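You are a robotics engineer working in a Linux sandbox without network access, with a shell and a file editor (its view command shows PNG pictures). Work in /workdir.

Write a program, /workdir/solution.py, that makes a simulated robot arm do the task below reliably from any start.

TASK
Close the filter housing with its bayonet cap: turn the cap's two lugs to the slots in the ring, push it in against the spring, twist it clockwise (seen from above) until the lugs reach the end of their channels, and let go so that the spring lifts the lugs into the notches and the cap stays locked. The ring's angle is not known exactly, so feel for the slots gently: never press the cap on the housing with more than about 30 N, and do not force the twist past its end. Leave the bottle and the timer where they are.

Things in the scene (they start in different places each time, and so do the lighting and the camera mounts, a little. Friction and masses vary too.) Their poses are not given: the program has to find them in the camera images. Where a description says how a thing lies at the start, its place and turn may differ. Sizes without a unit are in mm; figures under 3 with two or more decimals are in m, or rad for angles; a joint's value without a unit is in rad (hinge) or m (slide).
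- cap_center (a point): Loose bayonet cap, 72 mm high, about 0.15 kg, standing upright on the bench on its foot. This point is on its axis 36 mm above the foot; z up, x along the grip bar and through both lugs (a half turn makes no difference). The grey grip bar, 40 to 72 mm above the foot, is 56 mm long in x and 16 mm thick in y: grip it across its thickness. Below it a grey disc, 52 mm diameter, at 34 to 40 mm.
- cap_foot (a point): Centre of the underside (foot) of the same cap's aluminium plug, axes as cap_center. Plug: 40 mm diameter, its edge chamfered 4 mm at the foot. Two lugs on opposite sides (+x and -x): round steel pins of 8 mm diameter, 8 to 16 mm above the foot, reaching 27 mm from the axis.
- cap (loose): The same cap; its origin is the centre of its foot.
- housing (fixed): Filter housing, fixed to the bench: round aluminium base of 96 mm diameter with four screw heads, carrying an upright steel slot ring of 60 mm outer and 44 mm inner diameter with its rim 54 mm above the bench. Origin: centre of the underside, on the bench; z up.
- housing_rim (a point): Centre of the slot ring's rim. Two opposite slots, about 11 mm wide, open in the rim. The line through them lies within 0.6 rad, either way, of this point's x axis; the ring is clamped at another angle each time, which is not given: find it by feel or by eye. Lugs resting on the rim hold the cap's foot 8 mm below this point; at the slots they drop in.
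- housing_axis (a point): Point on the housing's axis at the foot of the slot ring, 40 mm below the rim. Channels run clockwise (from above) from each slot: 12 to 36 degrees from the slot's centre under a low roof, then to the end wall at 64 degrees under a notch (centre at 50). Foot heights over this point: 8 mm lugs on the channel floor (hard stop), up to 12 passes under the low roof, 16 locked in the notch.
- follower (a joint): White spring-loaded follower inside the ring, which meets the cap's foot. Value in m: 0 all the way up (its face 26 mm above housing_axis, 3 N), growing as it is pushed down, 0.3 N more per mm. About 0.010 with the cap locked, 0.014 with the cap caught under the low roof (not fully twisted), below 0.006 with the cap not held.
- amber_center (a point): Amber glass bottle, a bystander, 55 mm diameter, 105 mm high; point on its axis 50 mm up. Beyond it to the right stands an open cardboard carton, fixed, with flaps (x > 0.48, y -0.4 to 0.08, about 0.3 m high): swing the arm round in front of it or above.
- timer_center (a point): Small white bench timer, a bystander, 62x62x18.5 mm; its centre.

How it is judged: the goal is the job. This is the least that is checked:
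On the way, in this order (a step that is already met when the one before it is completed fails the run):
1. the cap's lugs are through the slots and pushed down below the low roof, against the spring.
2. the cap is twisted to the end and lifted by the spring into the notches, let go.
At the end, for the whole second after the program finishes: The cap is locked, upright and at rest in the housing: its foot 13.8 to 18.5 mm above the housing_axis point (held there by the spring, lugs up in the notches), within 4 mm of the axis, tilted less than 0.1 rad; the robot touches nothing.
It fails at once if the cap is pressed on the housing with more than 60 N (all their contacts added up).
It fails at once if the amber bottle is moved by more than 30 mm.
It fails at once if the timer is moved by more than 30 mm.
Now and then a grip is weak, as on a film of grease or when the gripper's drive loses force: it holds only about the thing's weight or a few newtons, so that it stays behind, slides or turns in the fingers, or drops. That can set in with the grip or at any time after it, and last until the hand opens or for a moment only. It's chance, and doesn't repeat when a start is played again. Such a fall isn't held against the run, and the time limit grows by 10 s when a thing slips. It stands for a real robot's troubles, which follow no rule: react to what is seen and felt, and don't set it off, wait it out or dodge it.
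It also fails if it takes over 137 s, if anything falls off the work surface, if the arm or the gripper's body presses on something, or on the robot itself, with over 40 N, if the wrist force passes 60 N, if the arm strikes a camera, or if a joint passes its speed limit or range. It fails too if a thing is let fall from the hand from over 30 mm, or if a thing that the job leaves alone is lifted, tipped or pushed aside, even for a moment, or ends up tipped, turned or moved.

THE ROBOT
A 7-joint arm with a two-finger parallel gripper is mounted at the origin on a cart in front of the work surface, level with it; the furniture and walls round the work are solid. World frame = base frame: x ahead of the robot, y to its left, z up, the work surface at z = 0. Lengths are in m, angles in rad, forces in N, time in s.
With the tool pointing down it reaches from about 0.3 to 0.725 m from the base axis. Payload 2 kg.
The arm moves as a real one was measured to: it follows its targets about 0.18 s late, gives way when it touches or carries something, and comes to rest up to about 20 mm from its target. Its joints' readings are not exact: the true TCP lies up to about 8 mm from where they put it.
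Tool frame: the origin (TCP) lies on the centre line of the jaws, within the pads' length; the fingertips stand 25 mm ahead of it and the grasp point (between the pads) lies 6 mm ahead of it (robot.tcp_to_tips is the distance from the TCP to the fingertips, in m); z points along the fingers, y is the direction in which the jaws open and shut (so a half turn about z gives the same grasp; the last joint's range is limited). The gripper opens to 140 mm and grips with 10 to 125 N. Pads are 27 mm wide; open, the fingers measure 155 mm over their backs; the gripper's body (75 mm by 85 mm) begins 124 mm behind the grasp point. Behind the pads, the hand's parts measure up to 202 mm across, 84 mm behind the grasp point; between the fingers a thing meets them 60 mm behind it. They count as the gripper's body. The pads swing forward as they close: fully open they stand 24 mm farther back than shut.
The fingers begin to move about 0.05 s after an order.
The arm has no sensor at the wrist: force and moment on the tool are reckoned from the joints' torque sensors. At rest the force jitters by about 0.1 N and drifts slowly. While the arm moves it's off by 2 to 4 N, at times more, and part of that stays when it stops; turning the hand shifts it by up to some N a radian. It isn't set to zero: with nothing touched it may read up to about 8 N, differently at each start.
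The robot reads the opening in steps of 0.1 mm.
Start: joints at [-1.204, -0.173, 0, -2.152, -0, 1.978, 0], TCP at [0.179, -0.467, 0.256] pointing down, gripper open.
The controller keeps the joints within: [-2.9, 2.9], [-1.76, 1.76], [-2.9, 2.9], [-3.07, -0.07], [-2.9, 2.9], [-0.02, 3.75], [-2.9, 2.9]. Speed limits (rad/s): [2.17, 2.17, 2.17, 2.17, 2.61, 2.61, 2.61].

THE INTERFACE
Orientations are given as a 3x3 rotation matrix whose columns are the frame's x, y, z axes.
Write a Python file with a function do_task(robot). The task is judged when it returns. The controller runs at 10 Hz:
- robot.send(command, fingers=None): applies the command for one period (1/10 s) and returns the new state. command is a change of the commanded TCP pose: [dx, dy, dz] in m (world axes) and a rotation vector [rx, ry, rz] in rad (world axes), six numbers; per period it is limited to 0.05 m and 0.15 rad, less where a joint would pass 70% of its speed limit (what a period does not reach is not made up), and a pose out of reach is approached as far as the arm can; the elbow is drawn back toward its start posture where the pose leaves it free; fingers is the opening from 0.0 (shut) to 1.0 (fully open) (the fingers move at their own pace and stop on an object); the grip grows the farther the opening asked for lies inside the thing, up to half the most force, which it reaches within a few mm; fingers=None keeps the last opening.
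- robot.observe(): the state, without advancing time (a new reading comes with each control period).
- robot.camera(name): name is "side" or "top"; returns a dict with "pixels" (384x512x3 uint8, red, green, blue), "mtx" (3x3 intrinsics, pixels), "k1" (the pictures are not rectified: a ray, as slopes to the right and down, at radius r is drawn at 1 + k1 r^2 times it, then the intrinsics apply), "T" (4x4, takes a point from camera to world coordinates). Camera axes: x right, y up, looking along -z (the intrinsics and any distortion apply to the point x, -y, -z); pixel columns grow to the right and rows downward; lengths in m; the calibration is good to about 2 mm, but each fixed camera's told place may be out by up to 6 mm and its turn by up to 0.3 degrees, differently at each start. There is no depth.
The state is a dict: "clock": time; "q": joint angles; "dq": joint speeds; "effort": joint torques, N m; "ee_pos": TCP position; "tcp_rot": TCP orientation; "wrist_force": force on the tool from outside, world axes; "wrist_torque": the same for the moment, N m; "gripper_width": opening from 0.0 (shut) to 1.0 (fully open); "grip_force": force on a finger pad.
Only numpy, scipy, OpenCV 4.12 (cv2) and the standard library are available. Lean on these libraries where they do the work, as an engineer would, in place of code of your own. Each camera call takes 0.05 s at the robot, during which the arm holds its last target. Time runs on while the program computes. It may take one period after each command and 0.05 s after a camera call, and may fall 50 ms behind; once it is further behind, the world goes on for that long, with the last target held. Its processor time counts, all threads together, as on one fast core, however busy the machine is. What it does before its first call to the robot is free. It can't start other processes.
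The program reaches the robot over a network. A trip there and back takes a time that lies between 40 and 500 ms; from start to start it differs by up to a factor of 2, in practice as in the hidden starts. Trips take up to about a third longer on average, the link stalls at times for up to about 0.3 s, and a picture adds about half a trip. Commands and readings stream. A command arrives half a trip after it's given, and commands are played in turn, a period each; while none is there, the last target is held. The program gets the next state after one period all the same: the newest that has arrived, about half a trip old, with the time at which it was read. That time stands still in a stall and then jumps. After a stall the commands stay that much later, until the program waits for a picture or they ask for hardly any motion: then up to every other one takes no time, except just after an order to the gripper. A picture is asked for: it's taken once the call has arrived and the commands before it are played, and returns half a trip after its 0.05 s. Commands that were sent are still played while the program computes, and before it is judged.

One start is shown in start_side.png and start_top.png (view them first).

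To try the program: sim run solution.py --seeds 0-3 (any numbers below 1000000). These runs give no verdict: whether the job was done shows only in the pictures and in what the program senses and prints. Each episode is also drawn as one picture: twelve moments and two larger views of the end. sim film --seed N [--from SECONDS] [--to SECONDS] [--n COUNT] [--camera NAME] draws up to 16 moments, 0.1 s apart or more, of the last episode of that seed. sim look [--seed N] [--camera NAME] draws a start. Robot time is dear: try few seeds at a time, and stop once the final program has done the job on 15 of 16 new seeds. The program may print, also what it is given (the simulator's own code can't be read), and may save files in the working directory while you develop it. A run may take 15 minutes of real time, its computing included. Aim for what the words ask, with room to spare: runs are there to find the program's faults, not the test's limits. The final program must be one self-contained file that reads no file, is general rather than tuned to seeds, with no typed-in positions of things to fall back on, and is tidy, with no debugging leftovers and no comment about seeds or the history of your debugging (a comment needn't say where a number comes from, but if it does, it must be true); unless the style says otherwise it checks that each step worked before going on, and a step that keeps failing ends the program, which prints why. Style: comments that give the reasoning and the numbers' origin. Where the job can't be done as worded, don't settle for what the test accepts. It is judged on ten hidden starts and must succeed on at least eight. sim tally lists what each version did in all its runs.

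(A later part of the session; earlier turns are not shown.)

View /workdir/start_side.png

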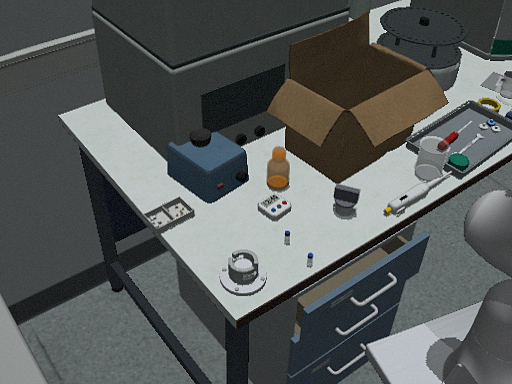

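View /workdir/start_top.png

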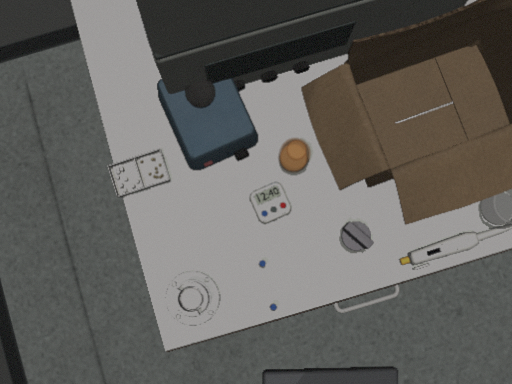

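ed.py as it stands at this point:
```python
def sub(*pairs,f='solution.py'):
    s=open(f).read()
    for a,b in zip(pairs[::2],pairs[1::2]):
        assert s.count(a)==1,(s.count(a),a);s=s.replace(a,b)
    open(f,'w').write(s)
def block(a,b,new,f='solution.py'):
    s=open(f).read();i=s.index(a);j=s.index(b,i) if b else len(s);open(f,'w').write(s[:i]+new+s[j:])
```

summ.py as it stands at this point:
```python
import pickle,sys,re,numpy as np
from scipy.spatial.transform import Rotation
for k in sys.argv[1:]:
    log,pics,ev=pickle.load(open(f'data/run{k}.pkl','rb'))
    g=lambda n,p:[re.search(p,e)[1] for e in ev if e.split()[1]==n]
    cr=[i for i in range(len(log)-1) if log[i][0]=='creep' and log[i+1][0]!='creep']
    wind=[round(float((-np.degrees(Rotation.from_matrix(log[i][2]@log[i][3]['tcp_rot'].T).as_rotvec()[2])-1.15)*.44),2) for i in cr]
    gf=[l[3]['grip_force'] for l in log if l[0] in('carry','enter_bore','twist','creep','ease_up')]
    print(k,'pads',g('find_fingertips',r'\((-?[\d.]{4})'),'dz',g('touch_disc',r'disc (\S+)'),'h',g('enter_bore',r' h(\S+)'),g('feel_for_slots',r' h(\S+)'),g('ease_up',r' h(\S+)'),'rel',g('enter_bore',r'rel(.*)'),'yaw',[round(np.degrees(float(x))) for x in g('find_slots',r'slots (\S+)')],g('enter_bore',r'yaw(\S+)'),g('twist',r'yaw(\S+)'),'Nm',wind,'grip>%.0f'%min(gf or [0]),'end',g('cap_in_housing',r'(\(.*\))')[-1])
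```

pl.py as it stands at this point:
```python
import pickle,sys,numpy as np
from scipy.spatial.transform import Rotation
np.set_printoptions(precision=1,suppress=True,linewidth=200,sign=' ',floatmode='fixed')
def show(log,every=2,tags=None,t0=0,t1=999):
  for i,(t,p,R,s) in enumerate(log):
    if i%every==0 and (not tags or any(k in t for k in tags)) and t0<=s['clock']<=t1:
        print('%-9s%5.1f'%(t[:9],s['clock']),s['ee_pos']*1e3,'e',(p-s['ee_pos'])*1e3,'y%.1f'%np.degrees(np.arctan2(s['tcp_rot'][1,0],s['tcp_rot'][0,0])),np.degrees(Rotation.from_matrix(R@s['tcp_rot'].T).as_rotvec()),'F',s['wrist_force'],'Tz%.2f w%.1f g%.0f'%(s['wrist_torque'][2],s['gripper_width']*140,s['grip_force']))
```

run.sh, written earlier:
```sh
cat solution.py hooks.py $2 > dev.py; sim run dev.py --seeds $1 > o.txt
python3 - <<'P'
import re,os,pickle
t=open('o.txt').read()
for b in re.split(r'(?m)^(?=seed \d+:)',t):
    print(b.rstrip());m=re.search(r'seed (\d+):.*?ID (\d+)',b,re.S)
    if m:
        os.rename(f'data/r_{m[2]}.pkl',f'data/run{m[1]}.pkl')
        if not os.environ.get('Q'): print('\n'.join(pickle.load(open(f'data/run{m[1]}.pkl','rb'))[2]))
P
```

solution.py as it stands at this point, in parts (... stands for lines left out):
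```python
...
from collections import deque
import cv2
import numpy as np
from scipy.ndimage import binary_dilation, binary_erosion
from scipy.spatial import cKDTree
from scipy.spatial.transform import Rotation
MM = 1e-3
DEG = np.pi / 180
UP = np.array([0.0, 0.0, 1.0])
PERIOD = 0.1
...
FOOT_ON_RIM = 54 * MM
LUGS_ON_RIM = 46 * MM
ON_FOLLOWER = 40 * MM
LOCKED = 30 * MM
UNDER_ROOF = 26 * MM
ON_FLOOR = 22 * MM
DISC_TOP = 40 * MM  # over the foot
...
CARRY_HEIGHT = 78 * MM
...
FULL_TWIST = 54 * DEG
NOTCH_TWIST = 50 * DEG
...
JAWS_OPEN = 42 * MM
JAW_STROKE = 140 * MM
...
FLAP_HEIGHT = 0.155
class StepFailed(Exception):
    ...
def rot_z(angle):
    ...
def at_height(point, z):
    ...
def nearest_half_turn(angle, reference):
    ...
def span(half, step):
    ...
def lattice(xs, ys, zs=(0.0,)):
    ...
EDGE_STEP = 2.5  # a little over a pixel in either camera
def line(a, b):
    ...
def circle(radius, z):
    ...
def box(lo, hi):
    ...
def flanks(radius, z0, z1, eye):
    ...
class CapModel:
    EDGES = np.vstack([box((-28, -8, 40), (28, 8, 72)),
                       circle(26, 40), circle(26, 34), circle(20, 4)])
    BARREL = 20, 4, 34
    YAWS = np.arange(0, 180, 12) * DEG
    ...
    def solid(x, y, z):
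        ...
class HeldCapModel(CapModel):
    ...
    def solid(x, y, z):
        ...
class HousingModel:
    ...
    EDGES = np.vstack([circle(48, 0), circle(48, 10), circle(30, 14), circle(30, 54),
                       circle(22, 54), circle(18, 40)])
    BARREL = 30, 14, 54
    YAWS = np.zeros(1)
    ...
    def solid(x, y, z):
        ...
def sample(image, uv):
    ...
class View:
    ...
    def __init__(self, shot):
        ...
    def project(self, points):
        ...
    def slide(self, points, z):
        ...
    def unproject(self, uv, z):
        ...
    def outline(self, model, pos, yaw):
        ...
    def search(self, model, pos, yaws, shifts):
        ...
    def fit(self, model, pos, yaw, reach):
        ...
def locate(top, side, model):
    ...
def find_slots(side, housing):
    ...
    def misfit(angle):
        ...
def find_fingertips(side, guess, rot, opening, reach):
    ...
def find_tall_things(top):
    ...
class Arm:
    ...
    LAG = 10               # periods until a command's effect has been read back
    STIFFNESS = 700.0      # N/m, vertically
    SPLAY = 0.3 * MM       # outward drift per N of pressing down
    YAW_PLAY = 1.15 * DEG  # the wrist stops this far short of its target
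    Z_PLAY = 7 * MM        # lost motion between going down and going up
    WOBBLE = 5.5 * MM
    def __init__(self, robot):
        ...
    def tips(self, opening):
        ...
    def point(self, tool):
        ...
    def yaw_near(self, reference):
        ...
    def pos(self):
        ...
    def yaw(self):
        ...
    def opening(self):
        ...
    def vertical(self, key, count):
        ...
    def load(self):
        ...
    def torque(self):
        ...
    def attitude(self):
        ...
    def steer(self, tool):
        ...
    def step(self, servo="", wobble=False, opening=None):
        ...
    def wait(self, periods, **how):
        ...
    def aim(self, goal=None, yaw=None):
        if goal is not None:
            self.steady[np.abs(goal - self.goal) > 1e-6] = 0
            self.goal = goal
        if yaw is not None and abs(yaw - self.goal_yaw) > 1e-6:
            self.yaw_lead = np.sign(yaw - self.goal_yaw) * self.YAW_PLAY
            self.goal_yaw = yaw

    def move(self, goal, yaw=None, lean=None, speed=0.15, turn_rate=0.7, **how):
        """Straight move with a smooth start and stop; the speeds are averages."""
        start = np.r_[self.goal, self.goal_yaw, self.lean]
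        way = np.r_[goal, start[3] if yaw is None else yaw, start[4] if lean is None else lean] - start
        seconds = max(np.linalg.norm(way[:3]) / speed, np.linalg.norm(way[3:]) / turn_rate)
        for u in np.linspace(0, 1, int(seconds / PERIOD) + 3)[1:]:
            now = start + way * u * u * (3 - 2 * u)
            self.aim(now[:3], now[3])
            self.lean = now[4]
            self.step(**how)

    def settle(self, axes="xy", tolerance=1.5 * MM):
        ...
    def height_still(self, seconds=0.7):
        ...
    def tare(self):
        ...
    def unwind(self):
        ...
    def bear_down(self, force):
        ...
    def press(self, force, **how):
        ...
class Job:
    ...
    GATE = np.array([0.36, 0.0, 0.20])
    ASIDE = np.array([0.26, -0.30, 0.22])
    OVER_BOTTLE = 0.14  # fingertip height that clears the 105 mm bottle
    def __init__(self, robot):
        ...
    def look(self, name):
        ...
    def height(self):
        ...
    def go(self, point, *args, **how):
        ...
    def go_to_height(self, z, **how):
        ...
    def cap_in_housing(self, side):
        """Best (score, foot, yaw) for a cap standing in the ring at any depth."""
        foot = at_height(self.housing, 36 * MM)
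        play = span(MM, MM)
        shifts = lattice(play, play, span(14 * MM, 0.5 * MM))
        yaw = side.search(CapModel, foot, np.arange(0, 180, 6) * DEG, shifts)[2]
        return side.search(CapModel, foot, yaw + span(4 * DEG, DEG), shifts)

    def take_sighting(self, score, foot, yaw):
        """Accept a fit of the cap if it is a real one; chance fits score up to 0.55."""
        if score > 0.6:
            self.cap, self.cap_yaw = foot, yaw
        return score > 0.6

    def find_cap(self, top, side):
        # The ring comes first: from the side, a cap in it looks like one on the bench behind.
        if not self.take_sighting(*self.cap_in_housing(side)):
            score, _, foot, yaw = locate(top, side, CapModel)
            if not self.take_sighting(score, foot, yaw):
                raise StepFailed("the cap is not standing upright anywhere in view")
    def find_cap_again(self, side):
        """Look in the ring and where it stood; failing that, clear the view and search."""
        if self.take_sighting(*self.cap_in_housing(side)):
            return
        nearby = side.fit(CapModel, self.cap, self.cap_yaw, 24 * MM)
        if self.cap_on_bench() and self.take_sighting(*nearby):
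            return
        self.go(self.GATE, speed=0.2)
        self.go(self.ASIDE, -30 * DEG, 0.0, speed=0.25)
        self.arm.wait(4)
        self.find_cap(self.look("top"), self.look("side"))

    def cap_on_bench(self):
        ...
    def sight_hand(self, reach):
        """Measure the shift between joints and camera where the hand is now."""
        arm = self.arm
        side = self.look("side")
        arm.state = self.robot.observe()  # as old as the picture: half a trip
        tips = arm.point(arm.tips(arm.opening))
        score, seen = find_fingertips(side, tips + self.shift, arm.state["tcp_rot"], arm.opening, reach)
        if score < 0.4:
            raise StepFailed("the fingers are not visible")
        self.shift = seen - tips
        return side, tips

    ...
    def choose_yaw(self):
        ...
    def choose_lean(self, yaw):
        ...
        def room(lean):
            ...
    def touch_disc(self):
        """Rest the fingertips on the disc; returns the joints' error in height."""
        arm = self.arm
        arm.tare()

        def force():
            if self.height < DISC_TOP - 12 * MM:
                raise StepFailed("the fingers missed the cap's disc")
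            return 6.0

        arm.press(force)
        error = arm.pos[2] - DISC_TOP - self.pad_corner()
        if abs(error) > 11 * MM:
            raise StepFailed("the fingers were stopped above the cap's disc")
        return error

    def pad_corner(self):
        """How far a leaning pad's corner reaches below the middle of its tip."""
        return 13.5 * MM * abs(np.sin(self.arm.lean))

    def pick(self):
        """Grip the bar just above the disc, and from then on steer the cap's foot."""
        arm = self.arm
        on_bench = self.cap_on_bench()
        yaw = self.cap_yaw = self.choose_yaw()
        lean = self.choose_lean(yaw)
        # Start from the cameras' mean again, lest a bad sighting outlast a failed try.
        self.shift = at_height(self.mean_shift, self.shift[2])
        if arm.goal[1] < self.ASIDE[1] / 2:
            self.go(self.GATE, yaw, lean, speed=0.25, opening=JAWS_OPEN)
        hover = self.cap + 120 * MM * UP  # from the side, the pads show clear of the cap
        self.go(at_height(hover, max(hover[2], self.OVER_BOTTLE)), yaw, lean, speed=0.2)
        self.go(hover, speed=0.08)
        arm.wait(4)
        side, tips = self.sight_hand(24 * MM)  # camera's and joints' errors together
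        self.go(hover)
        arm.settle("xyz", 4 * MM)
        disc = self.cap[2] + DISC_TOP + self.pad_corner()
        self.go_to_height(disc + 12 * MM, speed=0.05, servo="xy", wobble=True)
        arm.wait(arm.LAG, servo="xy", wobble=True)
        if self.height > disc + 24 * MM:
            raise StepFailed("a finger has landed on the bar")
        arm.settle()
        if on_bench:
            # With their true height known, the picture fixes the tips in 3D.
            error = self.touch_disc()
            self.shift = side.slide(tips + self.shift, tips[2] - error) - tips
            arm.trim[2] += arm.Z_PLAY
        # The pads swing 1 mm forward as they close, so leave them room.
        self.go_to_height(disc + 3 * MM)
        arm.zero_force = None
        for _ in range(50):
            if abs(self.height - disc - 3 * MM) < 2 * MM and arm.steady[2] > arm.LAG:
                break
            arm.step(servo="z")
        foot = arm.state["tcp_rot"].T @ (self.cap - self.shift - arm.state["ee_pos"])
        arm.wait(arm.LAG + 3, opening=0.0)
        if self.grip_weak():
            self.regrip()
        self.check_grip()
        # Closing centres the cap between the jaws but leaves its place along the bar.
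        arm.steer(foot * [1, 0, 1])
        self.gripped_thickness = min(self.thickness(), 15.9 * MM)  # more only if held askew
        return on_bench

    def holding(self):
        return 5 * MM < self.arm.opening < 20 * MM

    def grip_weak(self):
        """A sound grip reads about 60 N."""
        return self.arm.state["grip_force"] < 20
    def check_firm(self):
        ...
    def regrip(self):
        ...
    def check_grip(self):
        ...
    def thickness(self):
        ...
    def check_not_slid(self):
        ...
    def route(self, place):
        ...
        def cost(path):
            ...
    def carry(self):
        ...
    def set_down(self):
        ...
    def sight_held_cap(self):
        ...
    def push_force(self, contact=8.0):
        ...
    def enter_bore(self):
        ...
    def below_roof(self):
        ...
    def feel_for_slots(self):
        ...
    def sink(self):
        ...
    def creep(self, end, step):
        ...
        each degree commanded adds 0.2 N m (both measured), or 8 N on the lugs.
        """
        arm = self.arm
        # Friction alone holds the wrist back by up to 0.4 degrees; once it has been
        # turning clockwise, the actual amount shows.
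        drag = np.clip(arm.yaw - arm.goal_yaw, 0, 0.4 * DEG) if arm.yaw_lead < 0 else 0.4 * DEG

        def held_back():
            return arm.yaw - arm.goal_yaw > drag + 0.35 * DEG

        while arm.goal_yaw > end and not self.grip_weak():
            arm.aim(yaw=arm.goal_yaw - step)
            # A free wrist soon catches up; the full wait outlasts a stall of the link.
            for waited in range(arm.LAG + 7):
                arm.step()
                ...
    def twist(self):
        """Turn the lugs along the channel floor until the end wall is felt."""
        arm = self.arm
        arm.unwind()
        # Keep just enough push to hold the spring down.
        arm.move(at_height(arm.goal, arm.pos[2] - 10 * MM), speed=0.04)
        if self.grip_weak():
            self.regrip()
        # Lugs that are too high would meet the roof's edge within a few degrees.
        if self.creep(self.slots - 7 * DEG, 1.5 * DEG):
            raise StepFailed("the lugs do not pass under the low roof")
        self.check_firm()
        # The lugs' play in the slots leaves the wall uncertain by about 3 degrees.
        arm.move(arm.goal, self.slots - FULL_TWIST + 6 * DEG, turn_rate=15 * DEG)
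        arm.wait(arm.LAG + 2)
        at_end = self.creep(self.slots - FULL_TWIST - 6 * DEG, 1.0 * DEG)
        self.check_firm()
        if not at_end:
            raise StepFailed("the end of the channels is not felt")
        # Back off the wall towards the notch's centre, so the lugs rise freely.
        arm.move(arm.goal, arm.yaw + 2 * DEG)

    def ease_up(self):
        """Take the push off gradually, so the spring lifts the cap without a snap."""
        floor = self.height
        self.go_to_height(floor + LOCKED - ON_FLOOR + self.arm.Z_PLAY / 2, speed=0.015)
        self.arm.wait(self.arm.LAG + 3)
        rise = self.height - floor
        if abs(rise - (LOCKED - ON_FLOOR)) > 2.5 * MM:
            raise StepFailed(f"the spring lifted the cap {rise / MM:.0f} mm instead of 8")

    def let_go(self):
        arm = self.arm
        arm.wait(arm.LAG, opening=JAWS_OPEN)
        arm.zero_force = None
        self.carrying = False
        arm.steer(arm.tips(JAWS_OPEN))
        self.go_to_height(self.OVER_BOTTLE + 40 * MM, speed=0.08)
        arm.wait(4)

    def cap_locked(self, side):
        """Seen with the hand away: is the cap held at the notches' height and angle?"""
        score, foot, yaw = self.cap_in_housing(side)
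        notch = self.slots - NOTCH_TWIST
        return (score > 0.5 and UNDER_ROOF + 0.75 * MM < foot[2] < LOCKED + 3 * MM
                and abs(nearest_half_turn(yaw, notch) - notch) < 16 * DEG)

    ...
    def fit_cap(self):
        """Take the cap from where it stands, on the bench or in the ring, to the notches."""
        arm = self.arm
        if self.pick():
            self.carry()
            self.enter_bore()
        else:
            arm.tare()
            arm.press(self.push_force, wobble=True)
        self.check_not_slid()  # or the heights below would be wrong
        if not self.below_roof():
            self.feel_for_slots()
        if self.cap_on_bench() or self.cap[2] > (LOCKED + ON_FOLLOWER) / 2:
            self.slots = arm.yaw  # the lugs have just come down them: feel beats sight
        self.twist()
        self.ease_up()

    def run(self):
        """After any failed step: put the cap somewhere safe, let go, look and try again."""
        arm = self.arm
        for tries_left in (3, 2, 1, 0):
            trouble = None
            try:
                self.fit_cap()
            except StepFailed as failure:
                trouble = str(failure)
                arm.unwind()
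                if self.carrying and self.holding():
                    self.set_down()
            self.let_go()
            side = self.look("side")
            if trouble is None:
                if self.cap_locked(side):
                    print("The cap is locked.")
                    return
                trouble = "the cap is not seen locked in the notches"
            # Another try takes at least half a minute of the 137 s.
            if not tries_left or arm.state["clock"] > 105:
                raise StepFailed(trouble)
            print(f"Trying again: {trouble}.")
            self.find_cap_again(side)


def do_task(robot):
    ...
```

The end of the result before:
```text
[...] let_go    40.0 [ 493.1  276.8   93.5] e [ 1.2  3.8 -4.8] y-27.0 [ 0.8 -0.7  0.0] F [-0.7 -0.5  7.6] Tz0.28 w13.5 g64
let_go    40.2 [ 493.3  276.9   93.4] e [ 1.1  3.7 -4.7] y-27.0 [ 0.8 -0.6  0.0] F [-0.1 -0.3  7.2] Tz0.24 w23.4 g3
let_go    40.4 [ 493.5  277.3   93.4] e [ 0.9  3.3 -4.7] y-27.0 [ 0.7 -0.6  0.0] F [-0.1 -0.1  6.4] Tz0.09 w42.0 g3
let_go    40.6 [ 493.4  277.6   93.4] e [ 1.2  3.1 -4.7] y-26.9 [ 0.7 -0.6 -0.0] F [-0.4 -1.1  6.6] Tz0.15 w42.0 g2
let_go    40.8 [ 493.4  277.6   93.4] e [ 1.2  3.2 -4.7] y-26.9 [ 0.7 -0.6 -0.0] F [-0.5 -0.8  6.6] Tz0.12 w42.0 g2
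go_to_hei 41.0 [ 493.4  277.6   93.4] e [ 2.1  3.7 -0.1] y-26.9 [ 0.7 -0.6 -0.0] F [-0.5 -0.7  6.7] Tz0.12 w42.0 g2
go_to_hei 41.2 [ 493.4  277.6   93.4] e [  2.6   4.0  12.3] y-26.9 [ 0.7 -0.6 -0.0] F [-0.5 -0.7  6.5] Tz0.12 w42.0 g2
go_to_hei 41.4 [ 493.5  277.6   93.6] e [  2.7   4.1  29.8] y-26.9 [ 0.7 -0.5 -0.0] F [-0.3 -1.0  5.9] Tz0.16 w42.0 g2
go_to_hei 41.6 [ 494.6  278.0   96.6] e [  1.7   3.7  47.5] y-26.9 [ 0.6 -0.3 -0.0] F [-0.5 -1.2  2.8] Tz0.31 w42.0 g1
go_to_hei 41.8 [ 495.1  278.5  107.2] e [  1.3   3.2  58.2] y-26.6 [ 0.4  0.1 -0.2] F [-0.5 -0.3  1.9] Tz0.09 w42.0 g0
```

```bash
cd /workdir; python3 - <<'E'
from ed import *
block("    def pick(self):","    def holding(self)",'''    def back_along_hand(self, point, rise):
        """`rise` higher on the hand's axis: a leaning hand clears the flaps only along it."""
        axis = self.arm.attitude()[:, 2]
        return point + axis * rise / axis[2]

    def approach(self):
        """Bring the open fingers round the bar; returns sight_hand()'s result."""
        arm = self.arm
        yaw = self.cap_yaw = self.choose_yaw()
        lean = self.choose_lean(yaw)
        # Start from the cameras' mean again, lest a bad sighting outlast a failed try.
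        self.shift = at_height(self.mean_shift, self.shift[2])
        if arm.goal[1] < self.ASIDE[1] / 2:
            self.go(self.GATE, yaw, lean, speed=0.18, opening=JAWS_OPEN)
        else:
            arm.move(arm.goal, yaw, lean)
        disc = self.cap + (DISC_TOP + self.pad_corner()) * UP
        hover = self.back_along_hand(disc, 80 * MM)  # here the pads show clear of the cap
        self.go(at_height(hover, max(hover[2], self.OVER_BOTTLE)), speed=0.18)
        self.go(hover, speed=0.08)
        arm.wait(4)
        sighting = self.sight_hand(24 * MM)  # camera's and joints' errors together
        self.go(hover)
        arm.settle("xyz", 4 * MM)
        self.go(disc + 12 * MM * UP, speed=0.05, servo="xy", wobble=True)
        arm.wait(arm.LAG, servo="xy", wobble=True)
        if self.height > disc[2] + 24 * MM:
            raise StepFailed("a finger has landed on the bar")
        arm.settle()
        arm.tare()
        return sighting

    def pick(self):
        """Grip the bar just above the disc, and from then on steer the cap's foot."""
        arm = self.arm
        side, tips = self.approach()
        # The pads swing 1 mm forward as they close, so leave them room; more in the
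        # ring, where the spring rules out a touch and the disc's height is only seen.
        gap = 3 * MM if self.cap_on_bench() else 5 * MM
        if self.cap_on_bench():
            # With their true height known, the picture fixes the tips in 3D.
            error = self.touch_disc()
            self.shift = side.slide(tips + self.shift, tips[2] - error) - tips
            arm.trim[2] += arm.Z_PLAY
            arm.zero_force = None
        level = self.cap[2] + DISC_TOP + self.pad_corner() + gap
        self.go_to_height(level)
        for _ in range(60):
            if abs(self.height - level) < 2 * MM and arm.steady[2] > arm.LAG or arm.load > 6:
                break
            arm.step(servo="z")
        if abs(self.height - level) > 5 * MM:
            raise StepFailed("the fingers do not reach their height on the bar")
        foot = arm.state["tcp_rot"].T @ (self.cap - self.shift - arm.state["ee_pos"])
        arm.wait(arm.LAG + 3, opening=0.0)
        if self.grip_weak():
            self.regrip()
        self.check_grip()
        # Closing centres the cap between the jaws but leaves its place along the bar.
        arm.steer(foot * [1, 0, 1])
        self.gripped_thickness = min(self.thickness(), 15.9 * MM)  # more only if held askew

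''')
sub("""        arm = self.arm
        arm.tare()

        def force""","""        arm = self.arm

        def force""",
"""        if self.pick():
            self.carry()
            self.enter_bore()
        else:
            arm.tare()
""","""        self.pick()
        if self.cap_on_bench():
            self.carry()
            self.enter_bore()
        else:
""",
"        self.twist()\n        self.ease_up()","        floor = self.height\n        self.twist()\n        self.ease_up(floor)",
"    def ease_up(self):","    def ease_up(self, floor):","        floor = self.height\n        self.go_to_height(floor + LOCKED","        self.go_to_height(floor + LOCKED",
"        # Keep just enough push to hold the spring down.\n        arm.move(at_height(arm.goal, arm.pos[2] - 10 * MM), speed=0.04)","        # Keep just enough push to hold down the spring, which gives 8.4 N here.\n        arm.move(at_height(arm.goal, arm.pos[2] - 9.0 / arm.STIFFNESS), speed=0.04)",
"""
        def held_back():
            return arm.yaw - arm.goal_yaw > drag + 0.35 * DEG""","""        drag += abs(np.sin(arm.lean)) * DEG  # a leaning hand drags more joints along

        def held_back():
            return arm.yaw - arm.goal_yaw > drag + 0.35 * DEG""",
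"        self.go_to_height(self.OVER_BOTTLE + 40 * MM, speed=0.08)\n","""        # High enough for the side camera to see the cap below the fingers.
        rise = 0.18 - self.shift[2] - arm.goal[2]
        arm.move(self.back_along_hand(arm.goal, rise), speed=0.08)
        arm.trim[:] = 0  # it was for the loaded hand
""",
"turn_rate=0.7","turn_rate=0.6","self.go(self.GATE, speed=0.2)","self.go(self.GATE)","-30 * DEG, 0.0, speed=0.25)","-30 * DEG, 0.0)",
'''    def take_sighting(self, score, foot, yaw):
        """Accept a fit of the cap if it is a real one; chance fits score up to 0.55."""
        if score > 0.6:
            self.cap, self.cap_yaw = foot, yaw
        return score > 0.6
''','''    def take_sighting(self, score, foot, yaw):
        """Accept a real fit; chance ones score up to 0.3 in the ring, 0.55 on the bench."""
        real = score > (0.45 if foot[2] > 0 else 0.6)
        if real:
            self.cap, self.cap_yaw = foot, yaw
        return real
''',"return (score > 0.5 and UNDER_ROOF + 0.75 * MM < foot[2] < LOCKED + 3 * MM","return (score > 0.4 and UNDER_ROOF + 0.75 * MM < foot[2] < LOCKED + 4 * MM")
block("            if trouble is None:","            print(f\"Trying again",'''            locked = self.cap_locked(side)
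            if locked and trouble is None:
                print("The cap is locked.")
                return
            trouble = trouble or "the cap is not seen locked in the notches"
            # Another try takes 30 to 50 s of the 137; don't stake a locked cap on that.
            if not tries_left or arm.state["clock"] > (85 if locked else 105):
                raise StepFailed(trouble + (", though the cap looks locked" if locked else ""))
''')
E
for s in 103 3; do Q=1 bash run.sh $s | grep -v -e ID -e printed -e '^$' -e ' run$'; done;  Q=1 bash run.sh 106 f_twist.py; python3 summ.py 103 3 106; python3 -c "
from pl import *
log,_,ev=pickle.load(open('data/run103.pkl','rb'));show(log[-34:],2);show(log,2,t0=25,t1=31)"
```

```text
seed 103: ran (91.79 s, 2.88 s of it while the program computed)
  peaks (forces smoothed over 0.04 s; joint_speed as a share of its limit): {'wrist_N': 18.86, 'joint_speed': 0.46}
    Trying again: the spring lifted the cap 5 mm instead of 8.
    Trying again: the fingers do not reach their height on the bar.
    Giving up: the fingers do not reach their height on the bar, though the cap looks locked.
seed 103 drawn, picture: /workdir/pics/film_63_103.png
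seed 3: ran (60.69 s, 2.17 s of it while the program computed)
  peaks (forces smoothed over 0.04 s; joint_speed as a share of its limit): {'wrist_N': 13.51, 'joint_speed': 0.32}
    The cap is locked.
seed 3 drawn, picture: /workdir/pics/film_64_3.png

seed 106: ran (78.12 s, 2.43 s of it while the program computed)
  peaks (forces smoothed over 0.04 s; joint_speed as a share of its limit): {'wrist_N': 18.32, 'joint_speed': 0.28}
  printed:
    Trying again: the grip has lost its force.
    The cap is locked.
    ID 4209326
seed 106 drawn, picture: /workdir/pics/film_65_106.png
1 run
103 pads ['0.84', '0.64', '0.83', '0.75'] dz ['0.0020'] h ['22.1'] [] [] rel ['[-0.8 -1.1]'] yaw [-45] ['-45.9'] ['-96.8'] Nm [0.18, 0.47] grip>63 end (0.6537, [520.4  66.5  29. ], 1.4835)
3 pads ['0.83', '0.74'] dz ['0.0019'] h ['21.9'] [] ['30.6'] rel ['[0.8 0.8]'] yaw [-22] ['-22.9'] ['-75.6'] Nm [0.36, 0.58] grip>63 end (0.8677, [483.6 274.7  28.5], 1.9373)
106 pads ['0.93', '0.78', '0.88'] dz ['0.0032'] h ['21.5'] [] ['31.1'] rel ['[2.3 0.2]'] yaw [-26] ['-24.8'] ['-79.5'] Nm [-0.06, 0.56] grip>4 end (0.7254, [525.1  75.4  29.5], 1.8151)
pick      86.5 [ 530.2   70.1  113.0] e [  6.2  -4.7 -18.4] y-95.5 [ 0.0 -0.5  1.0] F [-3.5  1.9  8.0] Tz-0.27 w42.0 g0
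pick      86.7 [ 530.2   70.1  113.0] e [  6.1  -4.7 -18.4] y-95.5 [ 0.0 -0.5  1.0] F [-3.4  2.1  8.0] Tz-0.26 w42.0 g0
pick      86.9 [ 530.5   70.8  111.9] e [  5.8  -5.4 -17.4] y-95.4 [-0.1 -0.5  0.9] F [-5.6  3.1 12.3] Tz-0.44 w42.0 g0
let_go    87.1 [ 530.5   71.4  111.2] e [  5.4  -6.1 -16.6] y-95.3 [-0.1 -0.4 -0.2] F [-4.7  2.6 12.8] Tz-0.31 w42.0 g0
let_go    87.3 [ 530.5   71.4  111.2] e [  4.9  -6.1 -16.6] y-95.3 [-0.1 -0.4 -0.2] F [-4.6  2.6 12.8] Tz-0.32 w42.0 g0
let_go    87.5 [ 530.5   71.4  111.2] e [  4.6  -6.2 -16.6] y-95.3 [-0.1 -0.4 -0.2] F [-4.5  2.6 12.7] Tz-0.31 w42.0 g0
let_go    87.7 [ 530.5   71.4  111.2] e [  4.5  -6.2 -16.6] y-95.3 [-0.1 -0.4 -0.2] F [-4.5  2.6 12.9] Tz-0.32 w42.0 g0
let_go    87.9 [ 530.5   71.4  111.2] e [  4.4  -6.2 -16.6] y-95.3 [-0.1 -0.4 -0.2] F [-4.7  2.7 12.7] Tz-0.33 w42.0 g0
let_go    88.1 [ 530.5   71.4  111.2] e [  6.0  -4.4 -11.7] y-95.3 [-0.1 -0.4 -0.2] F [-4.7  2.7 12.6] Tz-0.34 w42.0 g0
let_go    88.3 [ 530.5   71.4  111.2] e [ 7.1 -0.2  1.2] y-95.3 [-0.1 -0.4 -0.2] F [-4.6  2.7 12.7] Tz-0.33 w42.0 g0
let_go    88.5 [ 530.5   71.4  111.2] e [  8.0   5.6  19.2] y-95.3 [-0.1 -0.4 -0.2] F [-4.3  2.1 12.6] Tz-0.32 w42.0 g0
let_go    88.7 [ 530.6   71.9  111.3] e [  8.8  11.7  39.3] y-95.3 [-0.1 -0.4 -0.2] F [-3.7  0.6  6.5] Tz-0.27 w42.0 g0
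let_go    88.9 [ 533.6   73.1  115.8] e [  6.4  16.8  54.2] y-95.3 [-0.0 -0.2 -0.2] F [ 0.0 -1.7  1.2] Tz0.26 w42.0 g0
let_go    89.1 [ 534.4   76.1  127.8] e [  6.2  18.9  58.0] y-95.2 [ 0.6 -0.6 -0.2] F [-2.6 -0.8  0.7] Tz-0.18 w42.0 g1
let_go    89.3 [ 535.2   81.3  143.8] e [  5.6  16.7  51.3] y-95.2 [ 0.9 -0.7 -0.1] F [-1.8 -1.1 -0.5] Tz-0.05 w42.0 g1
let_go    89.5 [ 536.4   87.2  166.4] e [-3.5 14.3 38.1] y-95.6 [ 1.0 -0.5  0.1] F [-2.1 -1.1  1.4] Tz-0.10 w42.0 g1
let_go    89.7 [ 541.5   92.5  182.9] e [-8.6  9.1 21.6] y-95.8 [ 0.9  0.3  0.1] F [-1.1 -1.6  4.4] Tz0.20 w42.0 g0
go        25.2 [ 485.4  164.1  146.9] e [  6.5 -33.5  10.0] y28.6 [ -0.5  -1.5 -27.0] F [-1.0  3.2  1.7] Tz0.47 w13.6 g63
go        25.4 [ 487.2  151.6  147.0] e [  7.3 -32.4   9.9] y18.0 [ -0.5  -1.6 -26.1] F [-1.8  3.6  0.4] Tz0.37 w13.6 g63
go        25.6 [ 489.9  139.9  147.3] e [  7.3 -31.6   9.7] y7.8 [ -0.6  -1.4 -25.1] F [-0.9  4.9  1.1] Tz0.53 w13.6 g63
go        25.8 [ 492.5  130.0  146.8] e [  7.1 -31.6  10.2] y-1.2 [ -0.7  -0.8 -24.7] F [-1.0  2.6  2.6] Tz0.13 w13.6 g63
go        25.9 [ 492.5  120.5  145.0] e [  9.3 -30.9  11.9] y-9.2 [ -0.8  -0.5 -24.2] F [-0.9  3.4  0.9] Tz0.15 w13.6 g63
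go        26.2 [ 491.6  106.3  146.1] e [ 12.0 -23.8  10.9] y-20.0 [ -0.7  -0.5 -19.3] F [ 0.3  2.4  1.8] Tz0.21 w13.6 g63
go        26.4 [ 492.2   95.6  150.1] e [ 12.8 -18.2   6.9] y-28.1 [ -0.5  -0.2 -15.5] F [-0.3  2.3  0.9] Tz0.01 w13.6 g63
go        26.6 [ 493.3   87.3  151.8] e [ 12.4 -12.6   5.2] y-34.9 [ -0.5  -0.1 -11.0] F [ 0.0  1.1  1.7] Tz-0.01 w13.6 g63
go        26.8 [ 494.8   82.2  151.2] e [13.9 -8.9  5.8] y-39.8 [-0.5 -0.2 -6.4] F [-0.9  1.8  0.2] Tz-0.23 w13.6 g63
go        27.0 [ 496.6   79.2  150.4] e [ 27.8 -11.2   6.5] y-43.6 [-0.6 -0.3 -2.6] F [-0.5  3.0  1.2] Tz-0.13 w13.6 g63
go        27.2 [ 498.4   76.3  150.4] e [ 35.9 -11.7   6.5] y-44.9 [-0.6 -0.2 -1.3] F [-0.1  3.3  0.2] Tz-0.08 w13.6 g63
carry     27.4 [ 507.4   71.1  152.0] e [26.9 -6.5  5.0] y-45.3 [-0.5 -0.0 -1.0] F [ 0.2  1.2  0.2] Tz0.08 w13.6 g63
carry     27.6 [ 520.5   66.5  152.3] e [13.9 -1.9  4.7] y-45.6 [-0.6  0.1 -0.7] F [-1.2  1.5 -0.2] Tz-0.30 w13.6 g63
go        28.3 [ 527.6   66.8  149.3] e [ 6.7  2.4  7.7] y-45.5 [-0.8 -0.3 -0.7] F [ 0.6  0.1  0.9] Tz0.11 w13.6 g63
go_to_hei 28.6 [ 527.6   66.8  149.3] e [ 6.1  7.9  2.7] y-45.5 [-0.8 -0.3 -0.8] F [ 0.9  0.1  0.6] Tz0.15 w13.6 g63
go_to_hei 28.7 [ 527.3   69.2  149.7] e [ 7.6 -5.6 -6.9] y-45.4 [-0.8 -0.3 -0.9] F [ 1.0 -1.1  0.9] Tz0.30 w13.6 g63
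go_to_hei 28.9 [ 528.4   73.3  148.2] e [  5.3   1.4 -10.3] y-45.4 [-0.7 -0.3 -0.9] F [ 1.5 -1.2  1.6] Tz0.32 w13.6 g63
enter_bor 29.1 [ 527.0   69.3  142.2] e [ 7.9 -5.6 -4.3] y-45.3 [-0.3 -0.8 -0.7] F [ 1.1  0.5  4.1] Tz0.18 w13.6 g63
enter_bor 29.3 [ 526.1   66.9  134.8] e [ 7.6  7.7  3.1] y-45.4 [-0.0 -1.3 -0.4] F [ 0.1  1.3  2.6] Tz-0.10 w13.6 g63
enter_bor 29.5 [ 524.9   69.6  132.1] e [12.1 -7.5  5.8] y-45.4 [-0.1 -1.4 -0.4] F [-1.4  3.2  2.0] Tz-0.27 w13.6 g63
enter_bor 29.8 [ 526.0   68.7  132.4] e [ 9.8  4.3  5.5] y-45.5 [-0.1 -1.3 -0.3] F [-1.0  1.9  2.0] Tz-0.26 w13.6 g63
enter_bor 29.9 [ 526.2   68.4  132.4] e [10.8 -6.3  5.5] y-45.6 [-0.1 -1.3 -0.3] F [-1.1  1.8  1.2] Tz-0.28 w13.6 g63
enter_bor 30.1 [ 527.5   66.5  132.4] e [ 8.3  6.5  5.5] y-45.7 [-0.1 -1.2 -0.2] F [-0.8  1.5  0.2] Tz-0.22 w13.6 g63
enter_bor 30.4 [ 527.5   66.8  132.4] e [ 9.5 -4.7  5.5] y-45.7 [-0.1 -1.2 -0.2] F [-0.4  1.1 -0.3] Tz-0.10 w13.6 g63
enter_bor 30.5 [ 528.0   66.7  132.3] e [ 7.8  6.3  5.6] y-45.7 [-0.1 -1.2 -0.2] F [ 0.7  0.1  0.2] Tz0.06 w13.6 g63
enter_bor 30.8 [ 527.9   67.4  132.3] e [ 9.1 -5.3  3.6] y-45.7 [-0.1 -1.2 -0.2] F [ 2.1  1.9 -0.4] Tz0.32 w13.6 g63
enter_bor 30.9 [ 528.4   66.5  132.2] e [ 7.4  6.5 -0.3] y-45.7 [-0.1 -1.2 -0.2] F [ 1.7  1.8 -0.8] Tz0.14 w13.6 g63
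```

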